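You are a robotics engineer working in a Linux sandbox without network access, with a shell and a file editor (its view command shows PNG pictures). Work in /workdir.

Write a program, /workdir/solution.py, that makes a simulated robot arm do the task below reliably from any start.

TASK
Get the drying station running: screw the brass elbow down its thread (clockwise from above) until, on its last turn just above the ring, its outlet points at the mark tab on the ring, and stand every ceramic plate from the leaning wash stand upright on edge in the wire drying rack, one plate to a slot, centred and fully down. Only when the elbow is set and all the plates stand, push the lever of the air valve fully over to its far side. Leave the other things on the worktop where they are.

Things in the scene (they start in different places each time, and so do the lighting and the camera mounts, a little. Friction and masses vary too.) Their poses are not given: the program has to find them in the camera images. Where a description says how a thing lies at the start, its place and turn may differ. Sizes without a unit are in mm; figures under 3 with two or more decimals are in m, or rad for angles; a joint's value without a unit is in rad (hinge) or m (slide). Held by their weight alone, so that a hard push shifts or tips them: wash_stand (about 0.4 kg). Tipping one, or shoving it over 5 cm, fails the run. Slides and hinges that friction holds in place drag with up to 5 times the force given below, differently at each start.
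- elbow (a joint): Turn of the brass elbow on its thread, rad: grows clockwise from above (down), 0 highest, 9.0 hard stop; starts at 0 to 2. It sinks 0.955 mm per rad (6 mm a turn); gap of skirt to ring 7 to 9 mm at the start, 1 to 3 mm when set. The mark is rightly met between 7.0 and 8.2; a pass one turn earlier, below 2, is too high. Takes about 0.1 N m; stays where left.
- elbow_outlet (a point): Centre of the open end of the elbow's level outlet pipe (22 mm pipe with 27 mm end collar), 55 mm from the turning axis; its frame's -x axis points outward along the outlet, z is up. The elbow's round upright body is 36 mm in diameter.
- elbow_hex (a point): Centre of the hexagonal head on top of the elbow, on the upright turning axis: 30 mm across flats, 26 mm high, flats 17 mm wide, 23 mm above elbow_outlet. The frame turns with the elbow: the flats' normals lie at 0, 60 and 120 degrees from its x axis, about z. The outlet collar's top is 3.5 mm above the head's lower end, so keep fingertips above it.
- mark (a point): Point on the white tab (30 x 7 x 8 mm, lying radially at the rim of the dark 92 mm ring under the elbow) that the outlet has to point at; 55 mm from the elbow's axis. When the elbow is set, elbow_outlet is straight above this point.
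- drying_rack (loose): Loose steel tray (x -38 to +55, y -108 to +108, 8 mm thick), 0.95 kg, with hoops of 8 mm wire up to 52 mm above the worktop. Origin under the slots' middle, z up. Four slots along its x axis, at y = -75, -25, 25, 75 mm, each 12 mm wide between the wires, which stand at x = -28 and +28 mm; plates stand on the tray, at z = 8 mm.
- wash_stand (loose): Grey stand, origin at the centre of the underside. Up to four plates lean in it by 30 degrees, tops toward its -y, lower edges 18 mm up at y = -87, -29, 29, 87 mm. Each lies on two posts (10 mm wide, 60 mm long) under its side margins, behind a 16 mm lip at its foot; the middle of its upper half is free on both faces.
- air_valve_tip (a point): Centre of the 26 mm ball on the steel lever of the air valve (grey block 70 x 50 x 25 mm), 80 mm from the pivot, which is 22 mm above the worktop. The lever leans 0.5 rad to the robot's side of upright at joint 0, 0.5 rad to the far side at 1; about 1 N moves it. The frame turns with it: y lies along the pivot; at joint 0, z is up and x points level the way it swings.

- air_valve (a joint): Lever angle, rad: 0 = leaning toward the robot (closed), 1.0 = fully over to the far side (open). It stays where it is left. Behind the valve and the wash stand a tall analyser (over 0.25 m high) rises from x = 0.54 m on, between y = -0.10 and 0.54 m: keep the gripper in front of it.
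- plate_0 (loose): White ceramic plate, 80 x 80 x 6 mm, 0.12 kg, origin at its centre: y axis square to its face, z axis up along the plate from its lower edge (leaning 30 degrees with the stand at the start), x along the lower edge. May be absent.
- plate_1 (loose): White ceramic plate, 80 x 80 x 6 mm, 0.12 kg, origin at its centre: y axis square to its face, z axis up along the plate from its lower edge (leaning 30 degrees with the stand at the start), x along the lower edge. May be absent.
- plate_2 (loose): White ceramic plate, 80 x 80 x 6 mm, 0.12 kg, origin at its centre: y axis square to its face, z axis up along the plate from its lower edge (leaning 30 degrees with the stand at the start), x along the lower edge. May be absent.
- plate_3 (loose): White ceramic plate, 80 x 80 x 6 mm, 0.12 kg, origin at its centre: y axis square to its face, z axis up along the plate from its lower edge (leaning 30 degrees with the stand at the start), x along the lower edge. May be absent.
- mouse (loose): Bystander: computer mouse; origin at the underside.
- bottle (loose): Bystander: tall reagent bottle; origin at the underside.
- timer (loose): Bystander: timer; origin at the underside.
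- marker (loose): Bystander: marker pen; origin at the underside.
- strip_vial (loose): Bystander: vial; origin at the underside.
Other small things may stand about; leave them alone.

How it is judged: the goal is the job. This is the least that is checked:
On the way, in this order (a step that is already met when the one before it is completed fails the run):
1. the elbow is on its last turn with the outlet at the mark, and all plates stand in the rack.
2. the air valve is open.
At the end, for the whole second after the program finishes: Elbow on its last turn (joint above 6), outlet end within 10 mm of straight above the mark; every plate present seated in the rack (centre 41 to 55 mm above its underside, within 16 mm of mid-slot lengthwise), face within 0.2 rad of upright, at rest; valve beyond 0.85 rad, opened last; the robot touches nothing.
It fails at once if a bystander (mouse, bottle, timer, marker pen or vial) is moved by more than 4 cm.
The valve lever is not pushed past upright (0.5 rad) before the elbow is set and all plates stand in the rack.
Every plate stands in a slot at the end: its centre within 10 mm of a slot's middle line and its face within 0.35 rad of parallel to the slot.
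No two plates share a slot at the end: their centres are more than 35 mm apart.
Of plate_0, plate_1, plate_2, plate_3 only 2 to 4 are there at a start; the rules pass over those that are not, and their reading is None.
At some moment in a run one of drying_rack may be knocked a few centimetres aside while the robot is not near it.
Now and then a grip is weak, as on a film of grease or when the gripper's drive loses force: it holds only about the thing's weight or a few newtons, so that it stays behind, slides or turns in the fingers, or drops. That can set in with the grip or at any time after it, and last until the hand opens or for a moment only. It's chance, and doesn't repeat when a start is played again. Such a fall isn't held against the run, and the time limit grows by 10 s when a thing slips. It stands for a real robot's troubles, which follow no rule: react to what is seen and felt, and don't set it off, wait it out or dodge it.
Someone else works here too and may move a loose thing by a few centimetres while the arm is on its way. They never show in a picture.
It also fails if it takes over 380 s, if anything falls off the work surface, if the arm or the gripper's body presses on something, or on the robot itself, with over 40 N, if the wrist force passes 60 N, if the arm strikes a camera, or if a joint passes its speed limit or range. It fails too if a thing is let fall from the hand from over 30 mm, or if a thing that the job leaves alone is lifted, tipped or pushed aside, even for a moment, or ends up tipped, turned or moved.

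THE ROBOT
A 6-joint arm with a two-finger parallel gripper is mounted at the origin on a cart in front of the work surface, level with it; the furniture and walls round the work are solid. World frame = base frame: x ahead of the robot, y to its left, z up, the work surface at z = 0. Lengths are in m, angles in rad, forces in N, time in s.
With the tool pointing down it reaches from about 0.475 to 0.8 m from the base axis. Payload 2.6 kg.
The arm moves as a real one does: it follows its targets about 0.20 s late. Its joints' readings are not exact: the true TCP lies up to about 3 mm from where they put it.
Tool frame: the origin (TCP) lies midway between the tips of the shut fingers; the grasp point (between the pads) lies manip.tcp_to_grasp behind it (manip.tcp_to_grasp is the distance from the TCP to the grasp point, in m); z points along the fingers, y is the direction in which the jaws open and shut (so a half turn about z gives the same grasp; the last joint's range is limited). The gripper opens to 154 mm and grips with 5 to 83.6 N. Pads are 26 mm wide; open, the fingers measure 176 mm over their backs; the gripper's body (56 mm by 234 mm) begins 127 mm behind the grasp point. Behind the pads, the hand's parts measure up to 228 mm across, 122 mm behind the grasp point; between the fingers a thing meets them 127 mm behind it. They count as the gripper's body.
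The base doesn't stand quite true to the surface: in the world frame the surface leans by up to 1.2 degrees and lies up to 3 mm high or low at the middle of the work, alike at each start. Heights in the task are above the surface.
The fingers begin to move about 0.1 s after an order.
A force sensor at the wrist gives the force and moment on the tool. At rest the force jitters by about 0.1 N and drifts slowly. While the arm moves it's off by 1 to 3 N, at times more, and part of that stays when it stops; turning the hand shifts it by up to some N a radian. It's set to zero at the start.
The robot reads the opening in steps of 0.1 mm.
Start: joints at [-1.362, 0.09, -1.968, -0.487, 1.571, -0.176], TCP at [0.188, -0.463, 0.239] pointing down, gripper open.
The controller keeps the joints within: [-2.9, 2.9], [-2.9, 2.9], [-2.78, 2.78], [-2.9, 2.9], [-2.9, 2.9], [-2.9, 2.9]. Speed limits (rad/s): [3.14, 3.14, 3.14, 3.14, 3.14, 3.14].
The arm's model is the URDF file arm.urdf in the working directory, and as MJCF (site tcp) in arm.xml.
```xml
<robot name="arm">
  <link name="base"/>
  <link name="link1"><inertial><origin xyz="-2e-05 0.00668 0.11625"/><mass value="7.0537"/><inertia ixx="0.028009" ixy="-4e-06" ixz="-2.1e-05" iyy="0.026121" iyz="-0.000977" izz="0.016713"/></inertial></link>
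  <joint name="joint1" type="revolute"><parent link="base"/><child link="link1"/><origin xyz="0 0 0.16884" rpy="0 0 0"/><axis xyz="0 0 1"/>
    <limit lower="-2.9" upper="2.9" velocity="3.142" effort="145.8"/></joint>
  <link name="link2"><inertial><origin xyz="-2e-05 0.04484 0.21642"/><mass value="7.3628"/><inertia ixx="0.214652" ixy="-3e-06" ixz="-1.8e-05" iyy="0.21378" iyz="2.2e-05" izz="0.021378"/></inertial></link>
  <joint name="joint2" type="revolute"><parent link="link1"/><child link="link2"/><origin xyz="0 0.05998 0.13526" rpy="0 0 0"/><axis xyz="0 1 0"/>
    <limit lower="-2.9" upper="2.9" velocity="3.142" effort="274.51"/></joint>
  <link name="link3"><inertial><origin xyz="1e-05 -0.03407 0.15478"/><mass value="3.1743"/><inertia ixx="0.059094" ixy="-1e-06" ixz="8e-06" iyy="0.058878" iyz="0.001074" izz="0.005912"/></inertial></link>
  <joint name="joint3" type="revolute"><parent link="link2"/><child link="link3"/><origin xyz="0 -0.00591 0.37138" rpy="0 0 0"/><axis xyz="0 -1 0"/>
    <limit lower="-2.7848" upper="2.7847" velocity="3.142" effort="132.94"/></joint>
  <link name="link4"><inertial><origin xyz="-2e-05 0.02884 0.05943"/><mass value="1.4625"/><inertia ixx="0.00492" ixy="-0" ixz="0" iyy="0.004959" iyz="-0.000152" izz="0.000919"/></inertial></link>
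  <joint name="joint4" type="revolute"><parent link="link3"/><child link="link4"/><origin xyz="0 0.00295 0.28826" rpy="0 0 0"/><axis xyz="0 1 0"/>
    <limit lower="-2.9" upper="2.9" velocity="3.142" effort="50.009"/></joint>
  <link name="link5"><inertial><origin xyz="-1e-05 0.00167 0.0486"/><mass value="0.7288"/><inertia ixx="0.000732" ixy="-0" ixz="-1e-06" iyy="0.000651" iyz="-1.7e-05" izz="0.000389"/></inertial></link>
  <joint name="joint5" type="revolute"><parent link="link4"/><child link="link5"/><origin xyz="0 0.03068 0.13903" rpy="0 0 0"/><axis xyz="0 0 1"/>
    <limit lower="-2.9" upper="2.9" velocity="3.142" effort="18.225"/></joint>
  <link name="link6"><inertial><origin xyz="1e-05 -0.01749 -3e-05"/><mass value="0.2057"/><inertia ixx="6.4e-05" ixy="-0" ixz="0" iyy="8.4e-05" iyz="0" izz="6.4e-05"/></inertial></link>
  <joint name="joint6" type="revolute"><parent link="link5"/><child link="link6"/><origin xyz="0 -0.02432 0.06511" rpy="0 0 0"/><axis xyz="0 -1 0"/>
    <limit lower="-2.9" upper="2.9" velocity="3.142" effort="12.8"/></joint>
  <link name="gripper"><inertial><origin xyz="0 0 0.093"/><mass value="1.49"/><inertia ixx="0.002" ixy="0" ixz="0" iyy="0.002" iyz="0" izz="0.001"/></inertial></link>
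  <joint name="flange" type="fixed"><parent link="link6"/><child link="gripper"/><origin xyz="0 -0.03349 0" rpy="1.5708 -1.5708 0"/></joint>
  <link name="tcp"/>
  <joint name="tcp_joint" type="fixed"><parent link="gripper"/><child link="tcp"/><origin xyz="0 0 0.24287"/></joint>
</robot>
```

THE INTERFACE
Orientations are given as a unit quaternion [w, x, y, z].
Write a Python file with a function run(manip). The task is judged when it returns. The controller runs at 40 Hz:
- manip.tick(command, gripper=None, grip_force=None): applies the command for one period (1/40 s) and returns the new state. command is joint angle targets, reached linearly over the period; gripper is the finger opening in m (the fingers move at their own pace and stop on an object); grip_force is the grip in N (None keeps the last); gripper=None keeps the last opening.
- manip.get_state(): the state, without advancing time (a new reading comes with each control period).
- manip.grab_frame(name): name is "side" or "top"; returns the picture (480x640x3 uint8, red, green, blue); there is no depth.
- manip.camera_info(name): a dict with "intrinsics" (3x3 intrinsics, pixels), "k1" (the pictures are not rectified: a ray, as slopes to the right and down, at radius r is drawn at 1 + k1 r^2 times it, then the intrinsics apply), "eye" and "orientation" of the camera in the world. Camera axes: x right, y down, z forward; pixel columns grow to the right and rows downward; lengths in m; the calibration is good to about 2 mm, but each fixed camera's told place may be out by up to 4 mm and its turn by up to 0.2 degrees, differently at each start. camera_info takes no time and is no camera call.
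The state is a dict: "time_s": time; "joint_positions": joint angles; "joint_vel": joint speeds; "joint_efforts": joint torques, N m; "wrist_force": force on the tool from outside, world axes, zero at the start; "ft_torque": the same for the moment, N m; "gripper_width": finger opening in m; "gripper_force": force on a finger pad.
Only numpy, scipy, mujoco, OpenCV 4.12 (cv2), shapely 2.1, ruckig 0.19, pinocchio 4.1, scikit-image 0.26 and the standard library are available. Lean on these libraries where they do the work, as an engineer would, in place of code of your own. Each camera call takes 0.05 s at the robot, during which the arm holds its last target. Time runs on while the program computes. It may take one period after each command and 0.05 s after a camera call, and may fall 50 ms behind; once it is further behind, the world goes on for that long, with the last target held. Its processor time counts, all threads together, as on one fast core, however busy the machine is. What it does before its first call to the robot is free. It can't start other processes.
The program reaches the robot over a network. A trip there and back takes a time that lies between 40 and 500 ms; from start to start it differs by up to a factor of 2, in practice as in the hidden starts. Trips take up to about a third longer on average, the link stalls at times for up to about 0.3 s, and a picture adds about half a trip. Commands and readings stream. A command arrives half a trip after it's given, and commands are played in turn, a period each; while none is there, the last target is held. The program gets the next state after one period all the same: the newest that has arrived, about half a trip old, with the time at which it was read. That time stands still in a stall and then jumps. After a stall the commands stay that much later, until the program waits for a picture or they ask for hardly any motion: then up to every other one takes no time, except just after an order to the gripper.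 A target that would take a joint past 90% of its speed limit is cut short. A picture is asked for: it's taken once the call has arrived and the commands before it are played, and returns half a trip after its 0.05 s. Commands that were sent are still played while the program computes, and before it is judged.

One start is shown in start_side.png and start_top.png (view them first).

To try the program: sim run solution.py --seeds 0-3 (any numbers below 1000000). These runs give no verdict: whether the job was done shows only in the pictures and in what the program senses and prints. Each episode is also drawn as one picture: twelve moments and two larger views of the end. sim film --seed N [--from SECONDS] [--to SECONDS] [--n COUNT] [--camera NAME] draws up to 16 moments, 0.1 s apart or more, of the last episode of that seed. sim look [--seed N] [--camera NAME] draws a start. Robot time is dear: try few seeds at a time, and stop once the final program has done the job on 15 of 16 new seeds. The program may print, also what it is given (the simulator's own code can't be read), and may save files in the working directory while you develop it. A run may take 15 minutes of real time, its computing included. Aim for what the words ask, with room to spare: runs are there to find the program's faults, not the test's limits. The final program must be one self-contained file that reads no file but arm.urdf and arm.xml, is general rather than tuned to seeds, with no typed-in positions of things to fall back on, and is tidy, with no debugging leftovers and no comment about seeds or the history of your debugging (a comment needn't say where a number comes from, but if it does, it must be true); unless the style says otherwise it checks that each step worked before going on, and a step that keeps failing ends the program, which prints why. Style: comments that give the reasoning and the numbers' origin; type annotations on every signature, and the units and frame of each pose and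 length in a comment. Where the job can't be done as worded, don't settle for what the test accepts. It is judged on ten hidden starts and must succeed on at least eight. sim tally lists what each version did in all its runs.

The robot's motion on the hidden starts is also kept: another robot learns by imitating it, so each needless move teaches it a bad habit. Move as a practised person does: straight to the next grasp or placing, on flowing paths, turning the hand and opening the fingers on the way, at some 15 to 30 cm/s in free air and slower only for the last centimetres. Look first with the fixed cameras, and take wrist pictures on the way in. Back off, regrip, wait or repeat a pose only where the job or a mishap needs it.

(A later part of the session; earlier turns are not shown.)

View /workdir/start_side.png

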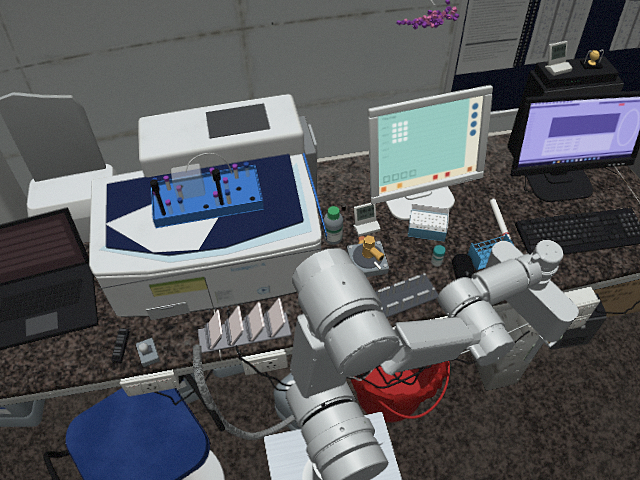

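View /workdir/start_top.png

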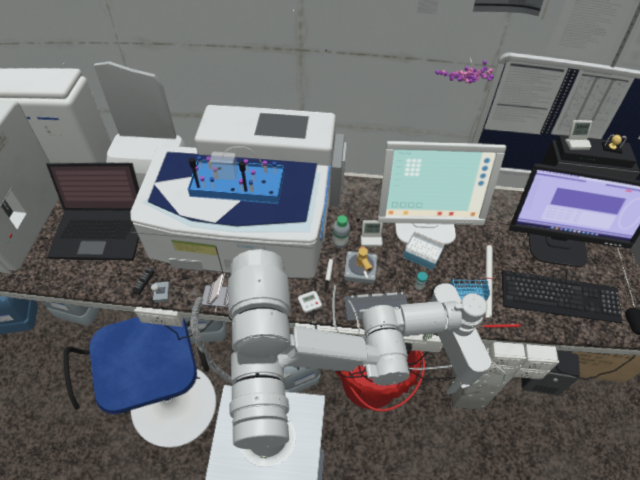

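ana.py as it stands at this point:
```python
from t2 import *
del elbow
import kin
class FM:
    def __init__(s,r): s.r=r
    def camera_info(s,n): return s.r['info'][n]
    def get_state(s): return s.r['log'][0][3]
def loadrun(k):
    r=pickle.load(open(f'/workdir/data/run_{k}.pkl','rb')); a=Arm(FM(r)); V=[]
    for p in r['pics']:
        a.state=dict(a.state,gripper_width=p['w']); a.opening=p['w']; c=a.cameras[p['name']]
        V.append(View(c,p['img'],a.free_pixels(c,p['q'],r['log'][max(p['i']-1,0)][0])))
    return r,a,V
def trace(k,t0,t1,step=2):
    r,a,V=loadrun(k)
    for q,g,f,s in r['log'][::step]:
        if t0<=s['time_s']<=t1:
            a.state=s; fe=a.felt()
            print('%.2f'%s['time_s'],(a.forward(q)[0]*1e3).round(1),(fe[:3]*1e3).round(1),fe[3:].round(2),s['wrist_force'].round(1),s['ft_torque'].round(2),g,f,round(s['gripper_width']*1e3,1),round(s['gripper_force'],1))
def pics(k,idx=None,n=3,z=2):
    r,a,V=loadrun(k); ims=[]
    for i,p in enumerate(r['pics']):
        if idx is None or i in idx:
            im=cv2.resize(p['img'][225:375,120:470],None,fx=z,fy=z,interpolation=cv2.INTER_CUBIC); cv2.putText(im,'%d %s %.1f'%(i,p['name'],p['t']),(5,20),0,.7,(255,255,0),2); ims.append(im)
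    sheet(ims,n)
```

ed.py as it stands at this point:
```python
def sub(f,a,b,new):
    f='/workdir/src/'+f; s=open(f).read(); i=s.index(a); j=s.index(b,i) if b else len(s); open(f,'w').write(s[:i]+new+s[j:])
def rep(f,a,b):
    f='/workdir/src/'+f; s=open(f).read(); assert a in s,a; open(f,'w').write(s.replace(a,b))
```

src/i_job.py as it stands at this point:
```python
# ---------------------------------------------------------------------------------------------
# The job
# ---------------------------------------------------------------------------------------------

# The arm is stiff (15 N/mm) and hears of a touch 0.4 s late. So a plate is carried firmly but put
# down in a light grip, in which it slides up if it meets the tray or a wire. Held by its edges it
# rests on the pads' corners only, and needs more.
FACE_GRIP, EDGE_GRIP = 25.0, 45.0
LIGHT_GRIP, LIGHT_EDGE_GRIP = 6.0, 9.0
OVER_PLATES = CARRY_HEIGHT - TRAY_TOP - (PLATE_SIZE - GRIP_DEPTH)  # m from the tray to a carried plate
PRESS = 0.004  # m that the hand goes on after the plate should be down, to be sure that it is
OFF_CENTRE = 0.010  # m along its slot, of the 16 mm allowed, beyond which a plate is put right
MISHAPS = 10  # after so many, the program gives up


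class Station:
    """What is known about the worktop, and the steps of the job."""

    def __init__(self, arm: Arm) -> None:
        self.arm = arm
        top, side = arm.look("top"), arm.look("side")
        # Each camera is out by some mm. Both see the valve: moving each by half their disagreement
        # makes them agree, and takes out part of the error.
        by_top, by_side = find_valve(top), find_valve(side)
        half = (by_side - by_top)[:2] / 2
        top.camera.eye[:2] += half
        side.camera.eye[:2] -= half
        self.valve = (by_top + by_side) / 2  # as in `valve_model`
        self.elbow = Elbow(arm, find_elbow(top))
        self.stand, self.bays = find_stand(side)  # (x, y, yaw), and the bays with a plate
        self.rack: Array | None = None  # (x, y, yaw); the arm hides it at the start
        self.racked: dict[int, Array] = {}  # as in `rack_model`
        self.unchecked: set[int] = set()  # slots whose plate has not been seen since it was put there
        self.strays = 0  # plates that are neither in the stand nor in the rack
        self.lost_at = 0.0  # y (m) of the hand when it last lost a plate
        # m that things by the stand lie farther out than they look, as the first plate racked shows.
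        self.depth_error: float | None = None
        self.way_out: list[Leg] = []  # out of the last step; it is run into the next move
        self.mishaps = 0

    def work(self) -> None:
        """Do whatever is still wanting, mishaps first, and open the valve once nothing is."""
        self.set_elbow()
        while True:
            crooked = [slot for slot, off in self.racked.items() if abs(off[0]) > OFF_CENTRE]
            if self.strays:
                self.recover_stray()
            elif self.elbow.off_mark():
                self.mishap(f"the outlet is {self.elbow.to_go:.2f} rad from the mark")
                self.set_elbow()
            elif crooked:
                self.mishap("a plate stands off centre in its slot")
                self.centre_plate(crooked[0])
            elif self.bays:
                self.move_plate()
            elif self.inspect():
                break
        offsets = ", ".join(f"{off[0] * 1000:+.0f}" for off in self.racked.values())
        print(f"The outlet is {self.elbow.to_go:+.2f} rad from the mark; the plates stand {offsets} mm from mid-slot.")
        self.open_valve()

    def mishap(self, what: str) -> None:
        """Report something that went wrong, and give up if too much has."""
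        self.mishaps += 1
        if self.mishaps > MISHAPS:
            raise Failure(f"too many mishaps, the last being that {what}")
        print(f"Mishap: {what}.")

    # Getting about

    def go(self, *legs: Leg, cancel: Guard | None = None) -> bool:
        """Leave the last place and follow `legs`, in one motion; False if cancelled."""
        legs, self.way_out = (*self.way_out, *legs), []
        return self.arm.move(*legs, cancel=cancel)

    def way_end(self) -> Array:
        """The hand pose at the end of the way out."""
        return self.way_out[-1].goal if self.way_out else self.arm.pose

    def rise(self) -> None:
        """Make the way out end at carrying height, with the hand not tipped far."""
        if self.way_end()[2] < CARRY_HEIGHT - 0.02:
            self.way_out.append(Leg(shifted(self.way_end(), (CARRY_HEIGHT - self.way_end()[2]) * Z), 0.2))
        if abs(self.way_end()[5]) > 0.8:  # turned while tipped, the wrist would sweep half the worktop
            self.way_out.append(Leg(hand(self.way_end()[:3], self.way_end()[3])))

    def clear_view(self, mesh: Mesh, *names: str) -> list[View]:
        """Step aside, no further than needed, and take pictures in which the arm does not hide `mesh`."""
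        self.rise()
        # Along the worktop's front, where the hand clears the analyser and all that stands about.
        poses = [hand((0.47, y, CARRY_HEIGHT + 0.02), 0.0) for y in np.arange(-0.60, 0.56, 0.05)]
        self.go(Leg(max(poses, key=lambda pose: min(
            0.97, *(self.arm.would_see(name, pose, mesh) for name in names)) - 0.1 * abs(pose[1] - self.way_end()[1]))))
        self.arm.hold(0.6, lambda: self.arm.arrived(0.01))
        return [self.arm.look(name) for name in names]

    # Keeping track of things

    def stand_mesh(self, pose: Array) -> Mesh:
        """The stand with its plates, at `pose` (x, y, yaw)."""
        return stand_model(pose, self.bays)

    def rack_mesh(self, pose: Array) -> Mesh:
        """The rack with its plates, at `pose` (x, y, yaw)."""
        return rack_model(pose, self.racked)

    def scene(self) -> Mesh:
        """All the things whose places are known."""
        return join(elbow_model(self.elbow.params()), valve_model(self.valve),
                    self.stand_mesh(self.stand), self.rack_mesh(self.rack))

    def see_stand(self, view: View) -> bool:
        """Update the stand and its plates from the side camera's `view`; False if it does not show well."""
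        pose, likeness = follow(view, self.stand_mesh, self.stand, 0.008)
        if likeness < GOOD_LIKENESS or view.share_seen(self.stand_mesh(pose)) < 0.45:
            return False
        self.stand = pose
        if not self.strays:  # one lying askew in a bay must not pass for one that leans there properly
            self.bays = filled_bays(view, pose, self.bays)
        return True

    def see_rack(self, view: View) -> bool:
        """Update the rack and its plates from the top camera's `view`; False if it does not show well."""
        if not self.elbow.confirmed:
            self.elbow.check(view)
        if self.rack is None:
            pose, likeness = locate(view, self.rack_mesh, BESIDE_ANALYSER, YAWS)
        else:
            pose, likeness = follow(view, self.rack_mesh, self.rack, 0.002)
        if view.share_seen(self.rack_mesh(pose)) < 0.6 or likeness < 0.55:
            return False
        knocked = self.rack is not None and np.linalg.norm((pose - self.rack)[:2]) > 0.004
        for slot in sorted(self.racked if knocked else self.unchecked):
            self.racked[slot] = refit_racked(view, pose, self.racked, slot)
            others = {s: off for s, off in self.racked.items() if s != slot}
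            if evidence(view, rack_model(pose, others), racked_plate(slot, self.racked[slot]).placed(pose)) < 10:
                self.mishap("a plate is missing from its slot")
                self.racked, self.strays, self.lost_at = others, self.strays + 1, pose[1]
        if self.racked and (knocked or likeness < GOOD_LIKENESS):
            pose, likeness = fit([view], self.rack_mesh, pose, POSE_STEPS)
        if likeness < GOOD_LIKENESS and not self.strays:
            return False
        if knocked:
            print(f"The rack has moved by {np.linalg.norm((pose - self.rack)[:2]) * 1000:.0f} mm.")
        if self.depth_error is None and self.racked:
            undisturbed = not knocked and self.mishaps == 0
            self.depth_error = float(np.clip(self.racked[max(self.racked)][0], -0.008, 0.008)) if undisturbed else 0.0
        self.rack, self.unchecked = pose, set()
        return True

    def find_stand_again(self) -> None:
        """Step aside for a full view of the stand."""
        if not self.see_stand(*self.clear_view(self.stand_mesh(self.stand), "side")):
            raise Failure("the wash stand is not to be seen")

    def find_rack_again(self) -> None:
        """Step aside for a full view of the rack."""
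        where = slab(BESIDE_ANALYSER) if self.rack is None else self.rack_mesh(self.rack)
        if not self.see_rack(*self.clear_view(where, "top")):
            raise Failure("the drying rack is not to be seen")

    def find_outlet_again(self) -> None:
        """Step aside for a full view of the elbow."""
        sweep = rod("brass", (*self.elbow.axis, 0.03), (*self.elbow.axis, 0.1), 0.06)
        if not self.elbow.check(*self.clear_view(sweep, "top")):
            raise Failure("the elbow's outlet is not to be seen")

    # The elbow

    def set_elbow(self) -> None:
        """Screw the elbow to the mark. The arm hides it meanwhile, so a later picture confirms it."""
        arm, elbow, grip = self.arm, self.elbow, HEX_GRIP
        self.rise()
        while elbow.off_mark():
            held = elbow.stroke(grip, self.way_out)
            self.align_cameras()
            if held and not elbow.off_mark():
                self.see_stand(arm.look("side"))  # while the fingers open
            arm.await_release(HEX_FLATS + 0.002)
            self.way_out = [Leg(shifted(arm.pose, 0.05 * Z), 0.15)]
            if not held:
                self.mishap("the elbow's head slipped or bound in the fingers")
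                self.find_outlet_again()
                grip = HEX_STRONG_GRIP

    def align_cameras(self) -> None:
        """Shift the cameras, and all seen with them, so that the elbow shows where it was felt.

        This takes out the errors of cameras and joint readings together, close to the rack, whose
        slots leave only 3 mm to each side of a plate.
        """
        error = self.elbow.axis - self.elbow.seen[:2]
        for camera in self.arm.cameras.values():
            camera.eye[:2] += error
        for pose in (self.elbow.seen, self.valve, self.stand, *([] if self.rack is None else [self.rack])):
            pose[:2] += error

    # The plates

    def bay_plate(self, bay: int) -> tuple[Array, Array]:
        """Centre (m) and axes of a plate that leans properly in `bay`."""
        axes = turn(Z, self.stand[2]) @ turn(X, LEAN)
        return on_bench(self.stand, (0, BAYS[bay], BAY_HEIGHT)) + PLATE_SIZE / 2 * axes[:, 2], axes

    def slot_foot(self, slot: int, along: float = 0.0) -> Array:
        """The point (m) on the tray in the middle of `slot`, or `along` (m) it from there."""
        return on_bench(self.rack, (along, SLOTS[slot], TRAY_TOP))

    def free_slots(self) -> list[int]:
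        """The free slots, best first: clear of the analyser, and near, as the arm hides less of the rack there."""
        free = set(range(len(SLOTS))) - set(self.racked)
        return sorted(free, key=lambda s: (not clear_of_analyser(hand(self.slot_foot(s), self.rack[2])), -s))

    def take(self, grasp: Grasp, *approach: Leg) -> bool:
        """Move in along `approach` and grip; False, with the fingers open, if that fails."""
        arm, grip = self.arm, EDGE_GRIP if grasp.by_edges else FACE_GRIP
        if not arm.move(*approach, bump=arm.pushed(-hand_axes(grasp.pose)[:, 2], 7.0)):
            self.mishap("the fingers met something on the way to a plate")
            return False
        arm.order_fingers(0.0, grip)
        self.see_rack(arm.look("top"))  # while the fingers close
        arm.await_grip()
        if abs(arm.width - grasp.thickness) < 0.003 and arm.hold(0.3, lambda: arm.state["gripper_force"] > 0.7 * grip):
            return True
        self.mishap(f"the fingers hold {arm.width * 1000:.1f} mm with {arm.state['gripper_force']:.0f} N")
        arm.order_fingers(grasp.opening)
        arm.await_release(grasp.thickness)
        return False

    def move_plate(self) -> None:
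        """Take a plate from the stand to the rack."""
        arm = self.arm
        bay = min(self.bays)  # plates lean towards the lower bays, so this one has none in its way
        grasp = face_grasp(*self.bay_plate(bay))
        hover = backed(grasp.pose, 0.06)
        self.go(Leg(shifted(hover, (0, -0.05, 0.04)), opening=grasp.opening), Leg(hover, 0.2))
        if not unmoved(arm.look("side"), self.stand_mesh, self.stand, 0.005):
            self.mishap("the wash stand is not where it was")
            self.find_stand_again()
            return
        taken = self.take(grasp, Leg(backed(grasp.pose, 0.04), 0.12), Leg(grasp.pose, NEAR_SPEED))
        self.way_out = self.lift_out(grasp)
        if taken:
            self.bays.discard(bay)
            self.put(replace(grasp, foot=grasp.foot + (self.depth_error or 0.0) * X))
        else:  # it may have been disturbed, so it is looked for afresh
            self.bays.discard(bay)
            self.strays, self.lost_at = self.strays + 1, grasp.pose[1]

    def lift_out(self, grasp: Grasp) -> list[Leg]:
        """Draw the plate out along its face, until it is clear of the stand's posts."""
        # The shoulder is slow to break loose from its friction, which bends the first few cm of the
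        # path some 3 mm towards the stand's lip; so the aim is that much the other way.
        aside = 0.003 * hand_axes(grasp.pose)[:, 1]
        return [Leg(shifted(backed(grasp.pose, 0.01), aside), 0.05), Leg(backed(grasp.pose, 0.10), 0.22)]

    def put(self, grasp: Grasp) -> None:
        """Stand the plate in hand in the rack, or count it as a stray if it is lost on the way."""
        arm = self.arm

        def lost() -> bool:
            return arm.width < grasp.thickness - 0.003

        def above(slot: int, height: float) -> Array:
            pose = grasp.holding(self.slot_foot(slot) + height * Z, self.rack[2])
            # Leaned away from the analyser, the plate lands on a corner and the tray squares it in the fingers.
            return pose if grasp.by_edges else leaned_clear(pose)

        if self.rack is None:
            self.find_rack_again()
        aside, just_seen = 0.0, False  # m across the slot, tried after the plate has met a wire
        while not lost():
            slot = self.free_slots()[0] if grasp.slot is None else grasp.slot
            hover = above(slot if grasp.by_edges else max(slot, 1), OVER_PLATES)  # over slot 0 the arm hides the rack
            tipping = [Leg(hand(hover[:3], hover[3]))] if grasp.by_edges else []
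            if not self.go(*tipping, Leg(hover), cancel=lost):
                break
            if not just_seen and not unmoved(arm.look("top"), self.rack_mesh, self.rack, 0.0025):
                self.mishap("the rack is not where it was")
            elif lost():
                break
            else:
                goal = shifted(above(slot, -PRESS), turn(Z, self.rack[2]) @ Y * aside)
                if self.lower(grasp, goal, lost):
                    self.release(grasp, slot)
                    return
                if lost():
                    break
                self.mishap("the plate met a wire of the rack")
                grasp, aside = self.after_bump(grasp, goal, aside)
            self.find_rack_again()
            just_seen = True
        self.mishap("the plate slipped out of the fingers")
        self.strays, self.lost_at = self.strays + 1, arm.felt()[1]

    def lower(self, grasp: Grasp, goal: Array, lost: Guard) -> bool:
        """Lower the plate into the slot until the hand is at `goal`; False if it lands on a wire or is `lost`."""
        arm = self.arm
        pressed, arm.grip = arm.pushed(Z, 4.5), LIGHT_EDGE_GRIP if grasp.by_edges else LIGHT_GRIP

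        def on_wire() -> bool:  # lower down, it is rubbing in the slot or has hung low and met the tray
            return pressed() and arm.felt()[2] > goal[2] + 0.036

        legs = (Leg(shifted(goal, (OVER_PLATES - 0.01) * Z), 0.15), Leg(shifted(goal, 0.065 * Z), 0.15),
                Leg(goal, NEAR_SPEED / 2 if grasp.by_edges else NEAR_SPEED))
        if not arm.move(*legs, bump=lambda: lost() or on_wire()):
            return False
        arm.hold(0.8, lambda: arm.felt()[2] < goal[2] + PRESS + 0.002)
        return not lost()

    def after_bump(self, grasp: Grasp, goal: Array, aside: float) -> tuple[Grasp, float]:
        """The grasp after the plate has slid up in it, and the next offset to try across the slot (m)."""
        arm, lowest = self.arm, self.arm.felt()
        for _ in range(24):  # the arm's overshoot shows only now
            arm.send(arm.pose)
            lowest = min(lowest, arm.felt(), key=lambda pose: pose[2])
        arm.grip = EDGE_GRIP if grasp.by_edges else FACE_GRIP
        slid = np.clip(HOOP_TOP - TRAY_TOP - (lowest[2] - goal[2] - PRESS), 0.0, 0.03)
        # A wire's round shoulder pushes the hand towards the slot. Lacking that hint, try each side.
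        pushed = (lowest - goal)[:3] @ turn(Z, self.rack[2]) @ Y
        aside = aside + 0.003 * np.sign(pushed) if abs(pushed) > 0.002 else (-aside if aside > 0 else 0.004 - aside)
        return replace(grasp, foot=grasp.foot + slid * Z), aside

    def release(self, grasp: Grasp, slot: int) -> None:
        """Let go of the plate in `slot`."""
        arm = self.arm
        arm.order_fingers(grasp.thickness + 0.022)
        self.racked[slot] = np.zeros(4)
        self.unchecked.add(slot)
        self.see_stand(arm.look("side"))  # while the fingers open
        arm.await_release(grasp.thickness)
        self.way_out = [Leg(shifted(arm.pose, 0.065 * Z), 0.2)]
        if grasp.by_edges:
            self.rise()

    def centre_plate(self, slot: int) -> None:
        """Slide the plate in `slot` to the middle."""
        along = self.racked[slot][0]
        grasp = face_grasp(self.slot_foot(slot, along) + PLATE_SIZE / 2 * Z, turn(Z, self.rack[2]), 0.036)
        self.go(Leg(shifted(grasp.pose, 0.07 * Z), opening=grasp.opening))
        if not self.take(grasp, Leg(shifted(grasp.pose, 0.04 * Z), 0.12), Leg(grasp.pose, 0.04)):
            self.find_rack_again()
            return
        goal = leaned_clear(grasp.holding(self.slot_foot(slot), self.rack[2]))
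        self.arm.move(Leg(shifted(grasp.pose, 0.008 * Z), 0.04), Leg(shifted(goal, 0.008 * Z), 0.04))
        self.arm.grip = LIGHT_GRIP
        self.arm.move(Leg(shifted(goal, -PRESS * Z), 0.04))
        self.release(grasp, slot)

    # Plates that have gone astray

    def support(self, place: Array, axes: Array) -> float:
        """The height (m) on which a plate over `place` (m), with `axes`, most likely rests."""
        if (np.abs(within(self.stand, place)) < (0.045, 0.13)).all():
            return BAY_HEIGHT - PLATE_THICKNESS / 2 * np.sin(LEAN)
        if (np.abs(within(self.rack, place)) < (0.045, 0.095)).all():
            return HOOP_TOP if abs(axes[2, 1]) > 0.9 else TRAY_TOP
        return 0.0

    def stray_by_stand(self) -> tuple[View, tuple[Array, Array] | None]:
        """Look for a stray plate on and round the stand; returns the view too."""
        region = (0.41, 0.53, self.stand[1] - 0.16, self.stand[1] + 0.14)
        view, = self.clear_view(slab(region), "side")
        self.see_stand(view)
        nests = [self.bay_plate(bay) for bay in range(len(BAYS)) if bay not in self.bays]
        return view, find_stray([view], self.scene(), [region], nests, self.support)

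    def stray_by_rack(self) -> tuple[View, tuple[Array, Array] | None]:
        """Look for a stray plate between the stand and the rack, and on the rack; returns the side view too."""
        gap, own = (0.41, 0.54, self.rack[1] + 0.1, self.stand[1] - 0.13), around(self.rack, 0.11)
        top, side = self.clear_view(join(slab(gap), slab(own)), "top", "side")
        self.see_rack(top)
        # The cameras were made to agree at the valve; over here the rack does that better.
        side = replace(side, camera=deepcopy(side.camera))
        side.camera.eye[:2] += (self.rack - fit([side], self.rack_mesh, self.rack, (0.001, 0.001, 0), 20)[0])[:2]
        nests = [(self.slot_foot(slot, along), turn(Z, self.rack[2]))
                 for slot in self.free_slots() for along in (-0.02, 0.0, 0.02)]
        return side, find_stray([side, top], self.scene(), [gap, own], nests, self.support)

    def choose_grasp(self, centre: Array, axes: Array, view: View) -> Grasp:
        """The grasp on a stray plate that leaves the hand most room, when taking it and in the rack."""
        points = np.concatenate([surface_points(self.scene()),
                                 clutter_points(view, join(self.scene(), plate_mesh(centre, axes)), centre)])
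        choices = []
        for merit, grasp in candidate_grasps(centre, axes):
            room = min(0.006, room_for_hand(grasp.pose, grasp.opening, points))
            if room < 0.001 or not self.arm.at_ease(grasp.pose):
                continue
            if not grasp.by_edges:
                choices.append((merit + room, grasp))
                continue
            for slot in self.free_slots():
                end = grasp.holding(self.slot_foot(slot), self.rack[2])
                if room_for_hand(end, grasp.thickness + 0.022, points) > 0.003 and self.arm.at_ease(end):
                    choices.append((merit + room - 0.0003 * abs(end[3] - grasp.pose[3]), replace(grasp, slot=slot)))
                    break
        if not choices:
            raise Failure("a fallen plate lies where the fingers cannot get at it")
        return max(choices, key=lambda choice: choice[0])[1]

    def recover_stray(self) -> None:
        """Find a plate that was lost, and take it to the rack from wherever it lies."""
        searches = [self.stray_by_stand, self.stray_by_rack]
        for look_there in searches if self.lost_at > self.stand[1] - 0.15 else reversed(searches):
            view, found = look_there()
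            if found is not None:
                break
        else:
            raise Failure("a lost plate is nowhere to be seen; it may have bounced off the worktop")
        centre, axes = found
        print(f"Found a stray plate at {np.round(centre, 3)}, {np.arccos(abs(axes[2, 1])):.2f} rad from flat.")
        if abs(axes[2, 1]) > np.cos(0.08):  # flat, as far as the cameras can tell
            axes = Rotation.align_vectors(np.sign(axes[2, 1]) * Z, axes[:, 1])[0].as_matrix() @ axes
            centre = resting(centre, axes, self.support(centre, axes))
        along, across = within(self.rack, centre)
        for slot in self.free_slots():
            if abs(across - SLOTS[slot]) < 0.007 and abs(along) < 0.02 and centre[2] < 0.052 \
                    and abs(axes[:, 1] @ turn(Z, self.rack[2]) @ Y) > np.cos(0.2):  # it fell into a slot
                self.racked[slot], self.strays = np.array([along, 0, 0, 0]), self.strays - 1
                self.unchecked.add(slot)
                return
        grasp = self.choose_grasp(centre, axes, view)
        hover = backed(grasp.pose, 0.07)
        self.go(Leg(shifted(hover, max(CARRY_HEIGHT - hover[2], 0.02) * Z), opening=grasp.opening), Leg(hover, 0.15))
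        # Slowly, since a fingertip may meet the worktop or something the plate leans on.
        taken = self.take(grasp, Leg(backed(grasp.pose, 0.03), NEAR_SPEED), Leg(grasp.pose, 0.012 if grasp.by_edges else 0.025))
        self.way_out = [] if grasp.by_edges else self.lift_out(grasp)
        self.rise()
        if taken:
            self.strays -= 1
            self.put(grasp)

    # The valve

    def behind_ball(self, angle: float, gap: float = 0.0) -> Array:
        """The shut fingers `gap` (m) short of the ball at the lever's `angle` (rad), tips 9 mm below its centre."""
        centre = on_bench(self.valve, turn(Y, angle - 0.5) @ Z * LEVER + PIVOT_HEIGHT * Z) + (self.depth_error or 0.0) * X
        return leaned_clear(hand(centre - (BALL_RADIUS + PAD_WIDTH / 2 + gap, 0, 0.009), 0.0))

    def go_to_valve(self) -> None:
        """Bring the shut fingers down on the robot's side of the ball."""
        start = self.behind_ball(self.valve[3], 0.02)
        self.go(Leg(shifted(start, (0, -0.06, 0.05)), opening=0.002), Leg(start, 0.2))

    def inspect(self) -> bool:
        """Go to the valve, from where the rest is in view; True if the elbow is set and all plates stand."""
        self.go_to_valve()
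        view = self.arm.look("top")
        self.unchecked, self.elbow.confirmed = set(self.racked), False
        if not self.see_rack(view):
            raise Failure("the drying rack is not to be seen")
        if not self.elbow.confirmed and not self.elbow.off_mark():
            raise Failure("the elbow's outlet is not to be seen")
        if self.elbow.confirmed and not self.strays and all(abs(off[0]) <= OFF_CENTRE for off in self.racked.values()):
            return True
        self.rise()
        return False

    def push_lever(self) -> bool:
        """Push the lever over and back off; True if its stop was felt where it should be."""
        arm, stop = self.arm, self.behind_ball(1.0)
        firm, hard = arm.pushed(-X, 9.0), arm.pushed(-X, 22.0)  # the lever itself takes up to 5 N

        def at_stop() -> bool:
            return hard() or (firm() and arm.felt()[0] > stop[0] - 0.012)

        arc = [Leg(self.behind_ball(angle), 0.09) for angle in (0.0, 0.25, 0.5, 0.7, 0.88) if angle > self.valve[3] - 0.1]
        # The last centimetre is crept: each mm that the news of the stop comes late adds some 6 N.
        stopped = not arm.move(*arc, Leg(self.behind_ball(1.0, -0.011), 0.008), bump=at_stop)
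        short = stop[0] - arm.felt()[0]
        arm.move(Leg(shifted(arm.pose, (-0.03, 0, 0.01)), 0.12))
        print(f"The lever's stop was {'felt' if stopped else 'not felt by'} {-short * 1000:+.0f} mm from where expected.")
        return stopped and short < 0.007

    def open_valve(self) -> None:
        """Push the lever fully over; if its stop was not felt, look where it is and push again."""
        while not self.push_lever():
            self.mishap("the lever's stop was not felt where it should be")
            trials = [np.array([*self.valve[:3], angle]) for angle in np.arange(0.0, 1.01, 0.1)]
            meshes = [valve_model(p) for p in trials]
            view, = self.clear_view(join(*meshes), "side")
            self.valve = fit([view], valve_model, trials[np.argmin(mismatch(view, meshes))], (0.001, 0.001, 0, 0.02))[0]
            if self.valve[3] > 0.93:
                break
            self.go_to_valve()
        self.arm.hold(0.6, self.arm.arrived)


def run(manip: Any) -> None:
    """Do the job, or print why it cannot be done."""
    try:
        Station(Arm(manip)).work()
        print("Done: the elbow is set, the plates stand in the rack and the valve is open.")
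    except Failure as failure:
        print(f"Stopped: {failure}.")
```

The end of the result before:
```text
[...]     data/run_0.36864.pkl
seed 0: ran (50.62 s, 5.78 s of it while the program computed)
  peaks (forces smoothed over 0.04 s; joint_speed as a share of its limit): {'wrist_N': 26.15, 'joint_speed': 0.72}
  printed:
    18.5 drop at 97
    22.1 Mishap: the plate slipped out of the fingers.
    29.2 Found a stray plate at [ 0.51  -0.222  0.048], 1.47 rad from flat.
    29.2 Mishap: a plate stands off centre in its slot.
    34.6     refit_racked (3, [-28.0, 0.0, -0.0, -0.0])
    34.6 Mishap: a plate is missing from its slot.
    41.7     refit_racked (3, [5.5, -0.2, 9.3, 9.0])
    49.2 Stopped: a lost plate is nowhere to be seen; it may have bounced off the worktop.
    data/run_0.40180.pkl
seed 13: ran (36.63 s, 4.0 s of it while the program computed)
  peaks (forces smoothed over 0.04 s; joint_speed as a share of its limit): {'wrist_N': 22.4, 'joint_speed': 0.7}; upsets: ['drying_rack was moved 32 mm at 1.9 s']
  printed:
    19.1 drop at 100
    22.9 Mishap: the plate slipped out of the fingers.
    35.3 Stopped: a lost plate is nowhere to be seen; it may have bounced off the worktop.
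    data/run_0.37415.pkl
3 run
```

```bash
cd /workdir; python -c "
from ana import *
ims=[]
for k in ('0.36864','0.40180','0.37415'):
  r,a,V=loadrun(k)
  for i in range(5,len(V)):
    im=cv2.resize(V[i].image[235:365,190:470],None,fx=2,fy=2,interpolation=cv2.INTER_CUBIC); cv2.putText(im,'%s %d %s %.1f'%(k,i,r['pics'][i]['name'],r['pics'][i]['t']),(5,20),0,.6,(255,255,0),2); ims.append(im)
sheet(ims,3)"
```

View /tmp/a.png

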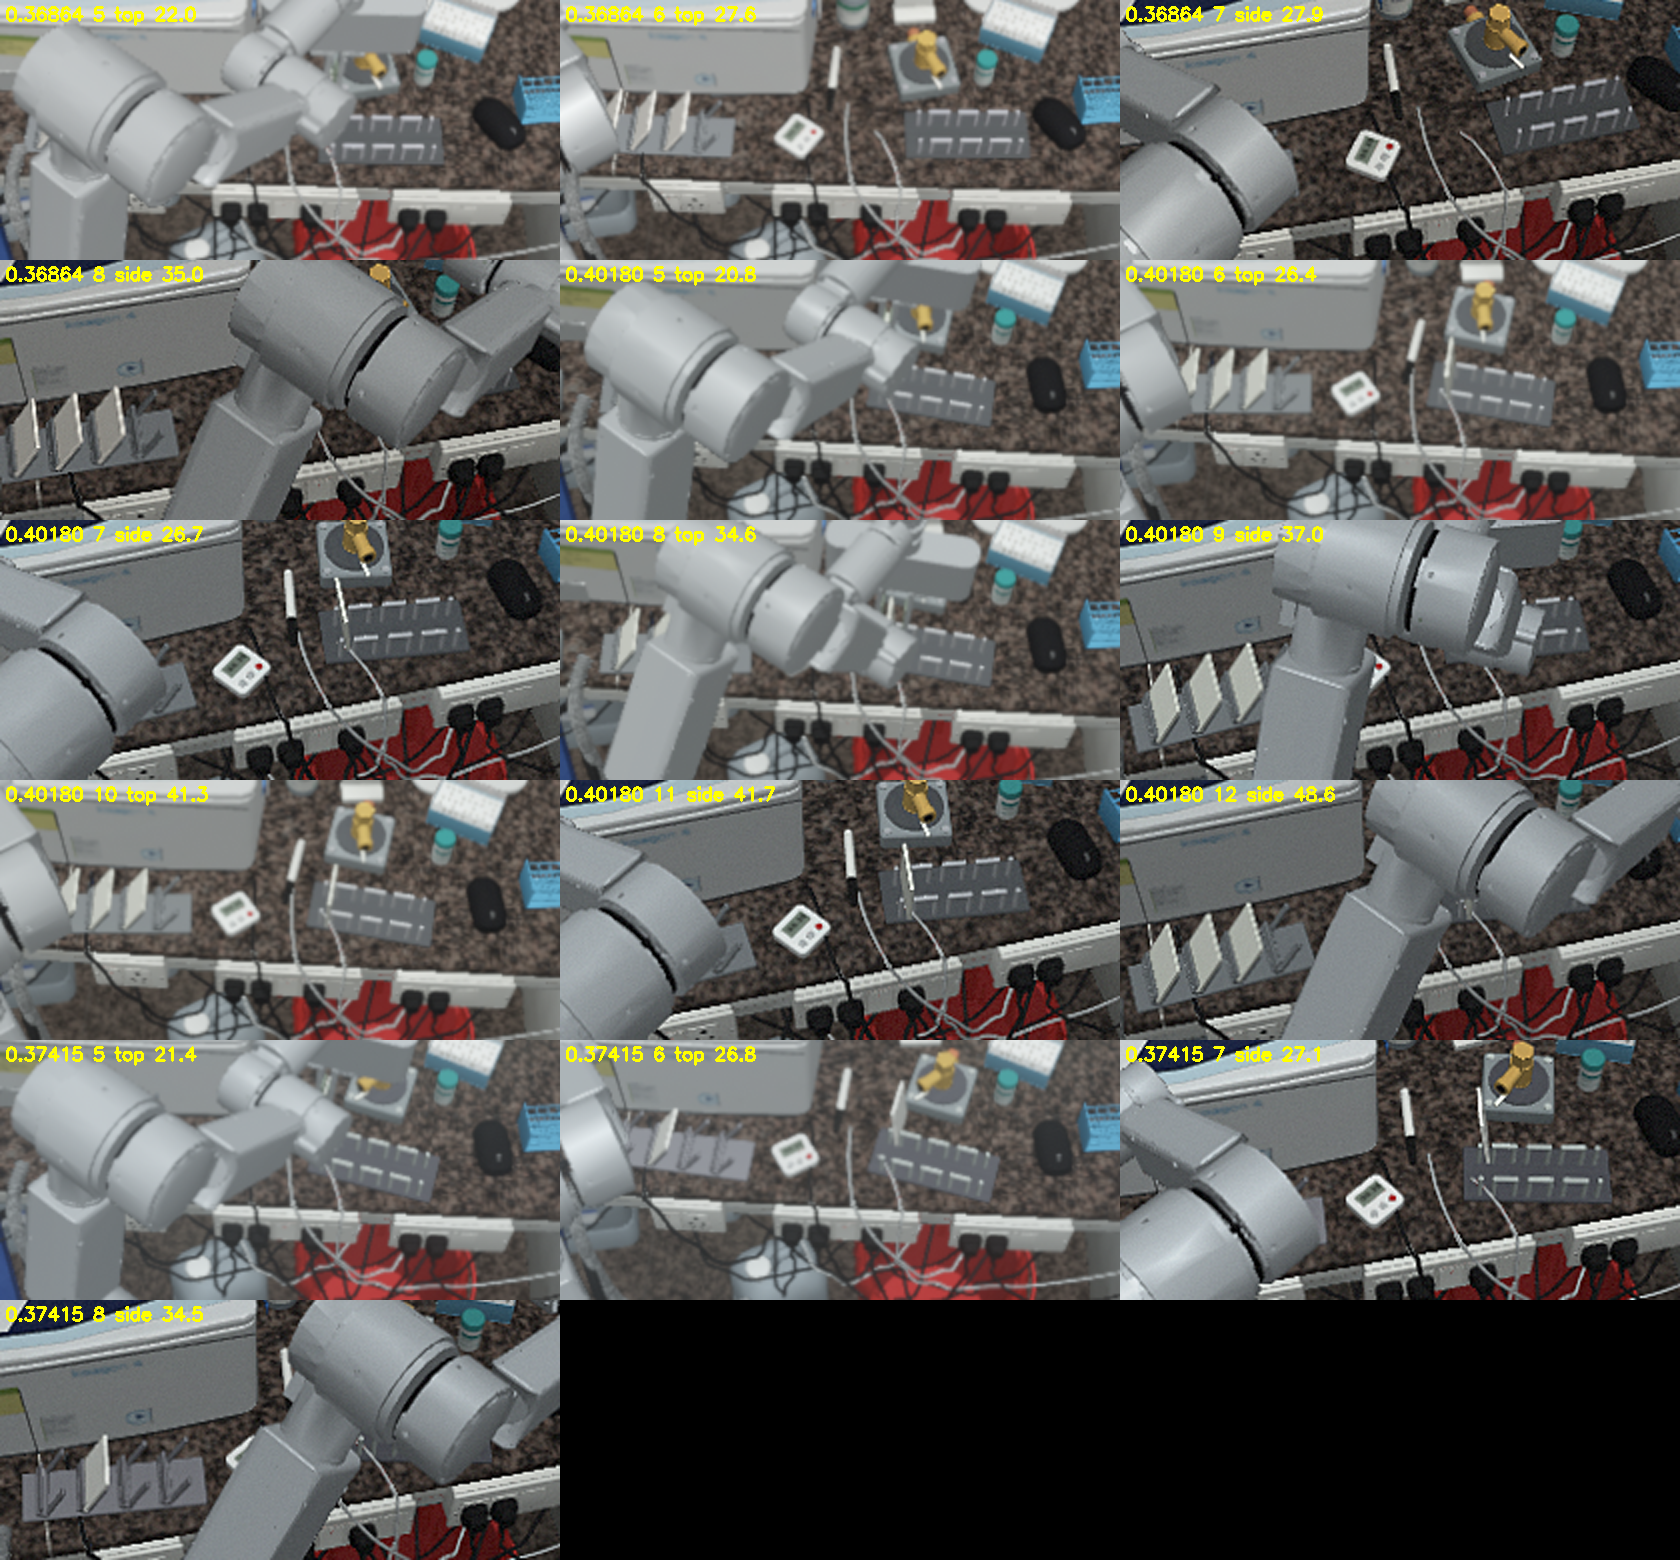

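```bash
cd /workdir; python -c "
from ana import *
trace('0.38403',27.6,33,6)" | cut -c1-170
python - <<'E'
from ed import *
f='i_job.py'
rep(f,'''        for slot in sorted(self.racked if knocked else self.unchecked):
''','''        if knocked:
            self.unchecked = set(self.racked)
        for slot in [s for s in self.unchecked if view.share_seen(racked_plate(s, self.racked[s]).placed(pose)) > 0.8]:
            self.unchecked.discard(slot)
''')
rep(f,"        self.rack, self.unchecked = pose, set()\n","        self.rack = pose\n")
rep(f,"if self.depth_error is None and self.racked:","if self.depth_error is None and self.racked and not self.unchecked:")
rep(f,"for along in (-0.02, 0.0, 0.02)]","for along in (-0.05, -0.025, 0.0, 0.025, 0.05)]")
rep(f,"if self.elbow.confirmed and not self.strays and all(","if self.elbow.confirmed and not (self.strays or self.unchecked) and all(")
rep(f,"""        if not self.see_rack(view):
            raise Failure("the drying rack is not to be seen")
        if not self.elbow""","""        if not self.see_rack(view) or self.unchecked:
            raise Failure("the drying rack and its plates are not to be seen")
        if not self.elbow""")
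rep(f," and not (self.strays or self.unchecked) and all("," and not self.strays and all(")
E
cat > t7.py <<'E'
from ana import *
import sys, lib
k=sys.argv[1]; i=int(sys.argv[2])
r,a,V=loadrun(k)
st=Station.__new__(Station); st.arm=a; st.stand,st.bays=find_stand(V[1]); st.valve=find_valve(V[0]); st.elbow=Elbow(a,find_elbow(V[0])); st.elbow.to_go=0
st.rack=locate(V[4],lambda p:rack_model(p,{}),BESIDE_ANALYSER,YAWS)[0]; st.racked={}; st.unchecked=set(); st.strays=1; st.depth_error=0; st.mishaps=0; st.bays=set()
st.clear_view=lambda m,*n:[V[i],V[i+1]]
ev=lib.evidence
def e2(v,s,p):
    x=ev(v,s,p); print(v.camera.name,p.quads.mean((0,1)).round(3),round(x),plain_plate(v,s,p),end='\n' if v.camera.name=='top' else ' | '); return x
lib.evidence=e2
v,f=st.stray_by_rack(); print(st.rack,f)
if f: print(st.choose_grasp(*f,v))
E
python t7.py 0.37415 6
```

```text
27.69 [450.9 202.2  63.9] [451.  201.9  63.9] [-0.01  0.52 -0.  ] [0.3 0.1 0.7] [-0.95  0.01  0.03] 0.0 25.0 5.8 25.0
28.08 [450.9 202.1  64.1] [451.  201.9  63.9] [-0.01  0.52 -0.  ] [-0.4 -0.2  2.2] [-0.94  0.27  0.19] 0.0 25.0 5.8 25.0
28.23 [450.9 199.9  67.9] [451.  201.9  63.9] [-0.01  0.52 -0.  ] [-0.4 -0.9  2.1] [-1.05  0.29  0.2 ] 0.0 25.0 5.8 25.0
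28.35 [450.8 192.7  80.3] [451.  201.9  63.9] [-0.01  0.52 -0.  ] [-0.4 -0.9  2.3] [-1.06  0.3   0.2 ] 0.0 25.0 5.8 25.0
28.53 [450.8 179.9 102.5] [447.4 201.8  65.3] [-0.01  0.52  0.01] [ 0.4 -0.2 -3.1] [-1.64  0.06  0.02] 0.0 25.0 5.8 25.0
28.68 [450.7 163.4 128.9] [444.4 198.   74.5] [-0.    0.52  0.01] [ 0.3  1.5 -3.1] [-1.28 -0.05  0.06] 0.0 25.0 5.8 25.0
28.83 [450.7 138.5 147.3] [444.5 188.2  93.4] [-0.    0.53  0.01] [ 1.1  2.1 -1.8] [-1.   -0.04  0.04] 0.0 25.0 6.0 15.1
28.98 [450.8 102.  153.6] [445.7 175.  117.1] [-0.    0.53  0.01] [ 0.7  2.6 -0.5] [-0.85 -0.02  0.03] 0.0 25.0 6.0 15.1
29.13 [450.9  61.9 156.2] [446.8 151.3 138.4] [-0.    0.51  0.01] [ 0.6  1.5 -0.2] [-0.82  0.    0.02] 0.0 25.0 6.0 15.1
29.27 [451.1  21.8 158.7] [447.2 120.7 147.7] [-0.    0.48  0.  ] [-0.5  1.7 -1. ] [-0.81 -0.01  0.02] 0.0 25.0 6.0 15.1
29.43 [451.2 -18.3 161.3] [447.5  81.  151.9] [-0.    0.43  0.01] [ 0.8  2.4 -1.5] [-0.77 -0.    0.03] 0.0 25.0 6.0 15.1
29.58 [451.4 -58.5 163.8] [448.   41.7 154.5] [-0.    0.37  0.  ] [ 2.4  1.1 -2.2] [-0.68 -0.    0.03] 0.0 25.0 6.0 15.1
29.73 [451.5 -98.6 166.3] [448.6   2.  156.9] [-0.01  0.32  0.  ] [ 0.9  3.3 -1.2] [-0.59 -0.01  0.03] 0.0 25.0 6.0 15.1
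29.88 [ 451.6 -138.7  168.9] [449.4 -37.8 160.2] [-0.01  0.27  0.  ] [ 1.4  1.9 -1.5] [-0.48  0.    0.03] 0.0 25.0 6.0 15.1
30.02 [ 451.8 -178.8  171.4] [451.  -73.6 165. ] [-0.    0.22 -0.  ] [ 2.4  2.4 -0.7] [-0.36 -0.07  0.01] 0.0 25.0 6.0 15.1
30.18 [ 451.9 -215.   173.7] [ 449.  -116.5  165.8] [-0.01  0.16  0.  ] [-1.1  3.2 -2.1] [-0.27  0.05  0.05] 0.0 25.0 6.0 15.1
30.31 [ 452.  -233.3  174.8] [ 449.8 -149.7  167.9] [-0.01  0.12  0.  ] [ 1.5  1.8 -1.2] [-0.2  -0.    0.03] 0.0 25.0 6.0 15.1
30.47 [ 452.  -235.7  175. ] [ 450.6 -190.6  170.4] [-0.01  0.06  0.  ] [ 1.5  0.9 -1.8] [-0.11 -0.    0.04] 0.0 25.0 6.0 15.1
30.87 [ 452.  -235.7  173.6] [ 451.8 -233.3  174.4] [-0.02  0.    0.  ] [ 0.3  1.3 -1.1] [ 0.   -0.    0.03] 0.0 6.0 6.0 6.0
31.00 [ 452.  -235.7  163.3] [ 451.9 -234.7  174.7] [-0.02  0.    0.  ] [ 0.7  1.8 -1.2] [0.03 0.01 0.03] 0.0 6.0 6.0 6.0
31.15 [ 452.  -235.7  142.9] [ 453.2 -236.2  174.3] [-0.02 -0.   -0.  ] [-0.   2.6 -1.5] [0.05 0.04 0.05] 0.0 6.0 6.0 6.0
31.31 [ 452.  -235.7  124.3] [ 455.8 -238.3  168.2] [-0.02 -0.01 -0.01] [0.9 2.3 0.2] [ 0.02 -0.02  0.03] 0.0 6.0 6.0 6.0
31.47 [ 452.  -235.7  111.8] [ 454.5 -237.4  148. ] [-0.02 -0.   -0.  ] [ 0.4  2.5 -0.6] [ 0.03 -0.    0.03] 0.0 6.0 6.0 6.0
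31.61 [ 452.  -235.7  101.2] [ 454.1 -237.2  130.5] [-0.02 -0.   -0.  ] [ 0.7  1.8 -2.4] [0.05 0.01 0.04] 0.0 6.0 6.0 6.0
31.77 [ 452.  -235.7   90.6] [ 454.3 -237.3  116.1] [-0.02 -0.   -0.  ] [ 0.9  1.5 -1.4] [0.04 0.01 0.04] 0.0 6.0 6.0 6.0
31.91 [ 452.  -235.7   80. ] [ 454.3 -237.3  105.4] [-0.02 -0.   -0.  ] [ 1.1  2.1 -1.1] [0.02 0.01 0.03] 0.0 6.0 6.0 6.0
32.06 [ 452.  -235.7   69.5] [ 453.1 -236.4   93.6] [-0.02 -0.   -0.  ] [ 0.5  1.9 -1.6] [0.04 0.01 0.03] 0.0 6.0 6.0 6.0
32.21 [ 452.  -235.7   61.2] [ 452.6 -236.3   82.7] [-0.02 -0.   -0.  ] [-0.2  1.7 -1. ] [0.02 0.04 0.03] 0.0 6.0 6.0 6.0
32.37 [ 452.  -235.7   58.2] [ 452.2 -236.    71.5] [-0.02 -0.    0.  ] [ 0.8  2.6 -1.7] [0.03 0.   0.03] 0.0 6.0 6.0 6.0
32.52 [ 452.  -235.7   58. ] [ 451.8 -235.8   62.9] [-0.02  0.    0.  ] [ 0.7  1.9 -1.8] [0.03 0.01 0.03] 0.0 6.0 6.0 6.0
32.67 [ 452.  -235.7   58. ] [ 453.5 -237.    61. ] [-0.02 -0.   -0.  ] [-1.2  3.1  8.5] [0.41 0.56 0.03] 0.03 6.0 6.0 6.0
32.82 [ 452.  -235.7   58. ] [ 454.3 -237.6   60.9] [-0.02 -0.01 -0.01] [-2.4  4.3 12.1] [0.62 0.86 0.03] 0.03 6.0 6.0 6.0
side [ 0.473 -0.227  0.054] -9 False | top [ 0.473 -0.227  0.054] 10 False
side [ 0.51  -0.233  0.051] 134 True | top [ 0.51  -0.233  0.051] 48 False
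side [ 0.532 -0.236  0.057] 103 True | top [ 0.532 -0.236  0.057] 144 False
side [ 0.551 -0.24   0.054] 136 False | top [ 0.551 -0.24   0.054] 268 True
side [ 0.559 -0.241  0.046] 134 False | top [ 0.559 -0.241  0.046] 257 True
side [ 0.452 -0.272  0.058] 5 False | top [ 0.452 -0.272  0.058] 0 False
side [ 0.456 -0.272  0.058] 1 False | top [ 0.456 -0.272  0.058] 4 False
side [ 0.481 -0.281  0.062] -7 False | top [ 0.481 -0.281  0.062] -7 False
side [ 0.509 -0.285  0.056] -33 False | top [ 0.509 -0.285  0.056] -40 False
side [ 0.523 -0.288  0.049] -41 False | top [ 0.523 -0.288  0.049] -76 False
side [ 0.441 -0.321  0.058] -1 False | top [ 0.441 -0.321  0.058] -1 False
side [ 0.447 -0.322  0.061] 5 False | top [ 0.447 -0.322  0.061] -2 False
side [ 0.47  -0.327  0.055] -13 False | top [ 0.47  -0.327  0.055] -7 False
side [ 0.494 -0.333  0.055] 3 False | top [ 0.494 -0.333  0.055] -13 False
side [ 0.521 -0.342  0.05 ] -10 False | top [ 0.521 -0.342  0.05 ] -2 False
side [ 0.402 -0.36   0.045] 52 False | top [ 0.402 -0.36   0.045] 57 False
side [ 0.449 -0.375  0.056] -3 False | top [ 0.449 -0.375  0.056] -10 False
side [ 0.455 -0.376  0.058] -13 False | top [ 0.455 -0.376  0.058] -9 False
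side [ 0.5   -0.386  0.048] -4 False | top [ 0.5   -0.386  0.048] -17 False
side [ 0.531 -0.392  0.054] 17 False | top [ 0.531 -0.392  0.054] 3 False
side [ 0.489 -0.063  0.014] 506 False | top [ 0.489 -0.063  0.014] 772 False
side [ 0.488 -0.064  0.015] 516 False | top [ 0.488 -0.064  0.015] 785 False
side [ 0.473 -0.066  0.04 ] 437 False | top [ 0.473 -0.066  0.04 ] 597 False
side [ 0.476 -0.063  0.039] 389 False | top [ 0.476 -0.063  0.039] 587 False
side [ 0.474 -0.064  0.036] 448 False | top [ 0.474 -0.064  0.036] 511 False
side [ 0.475 -0.066  0.031] 525 False | top [ 0.475 -0.066  0.031] 579 False
side [ 0.359 -0.235  0.016] 526 False | top [ 0.359 -0.235  0.016] 341 False
side [ 0.361 -0.234  0.017] 495 False | top [ 0.361 -0.234  0.017] 321 False
side [ 0.363 -0.225  0.035] 195 False | top [ 0.363 -0.225  0.035] 124 False
side [ 0.358 -0.233  0.025] 437 False | top [ 0.358 -0.233  0.025] 429 False
side [ 0.361 -0.234  0.025] 492 False | top [ 0.361 -0.234  0.025] 423 False
side [ 0.359 -0.356  0.04 ] 358 False | top [ 0.359 -0.356  0.04 ] 361 False
[ 0.4842 -0.3036 -0.2354] (array([ 0.5322, -0.2355,  0.0571]), array([[ 0.959 ,  0.1409, -0.246 ],
       [-0.1114,  0.9852,  0.1302],
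       [ 0.2608, -0.0975,  0.9605]]))
Grasp(pose=array([ 0.529 , -0.2339,  0.0696, -0.1421, -0.0976, -0.3451]), opening=0.044, thickness=0.006, upright=array([ 0.  ,  0.  , -0.08]), foot=array([-0.   , -0.   , -0.053]), slot=None)
```

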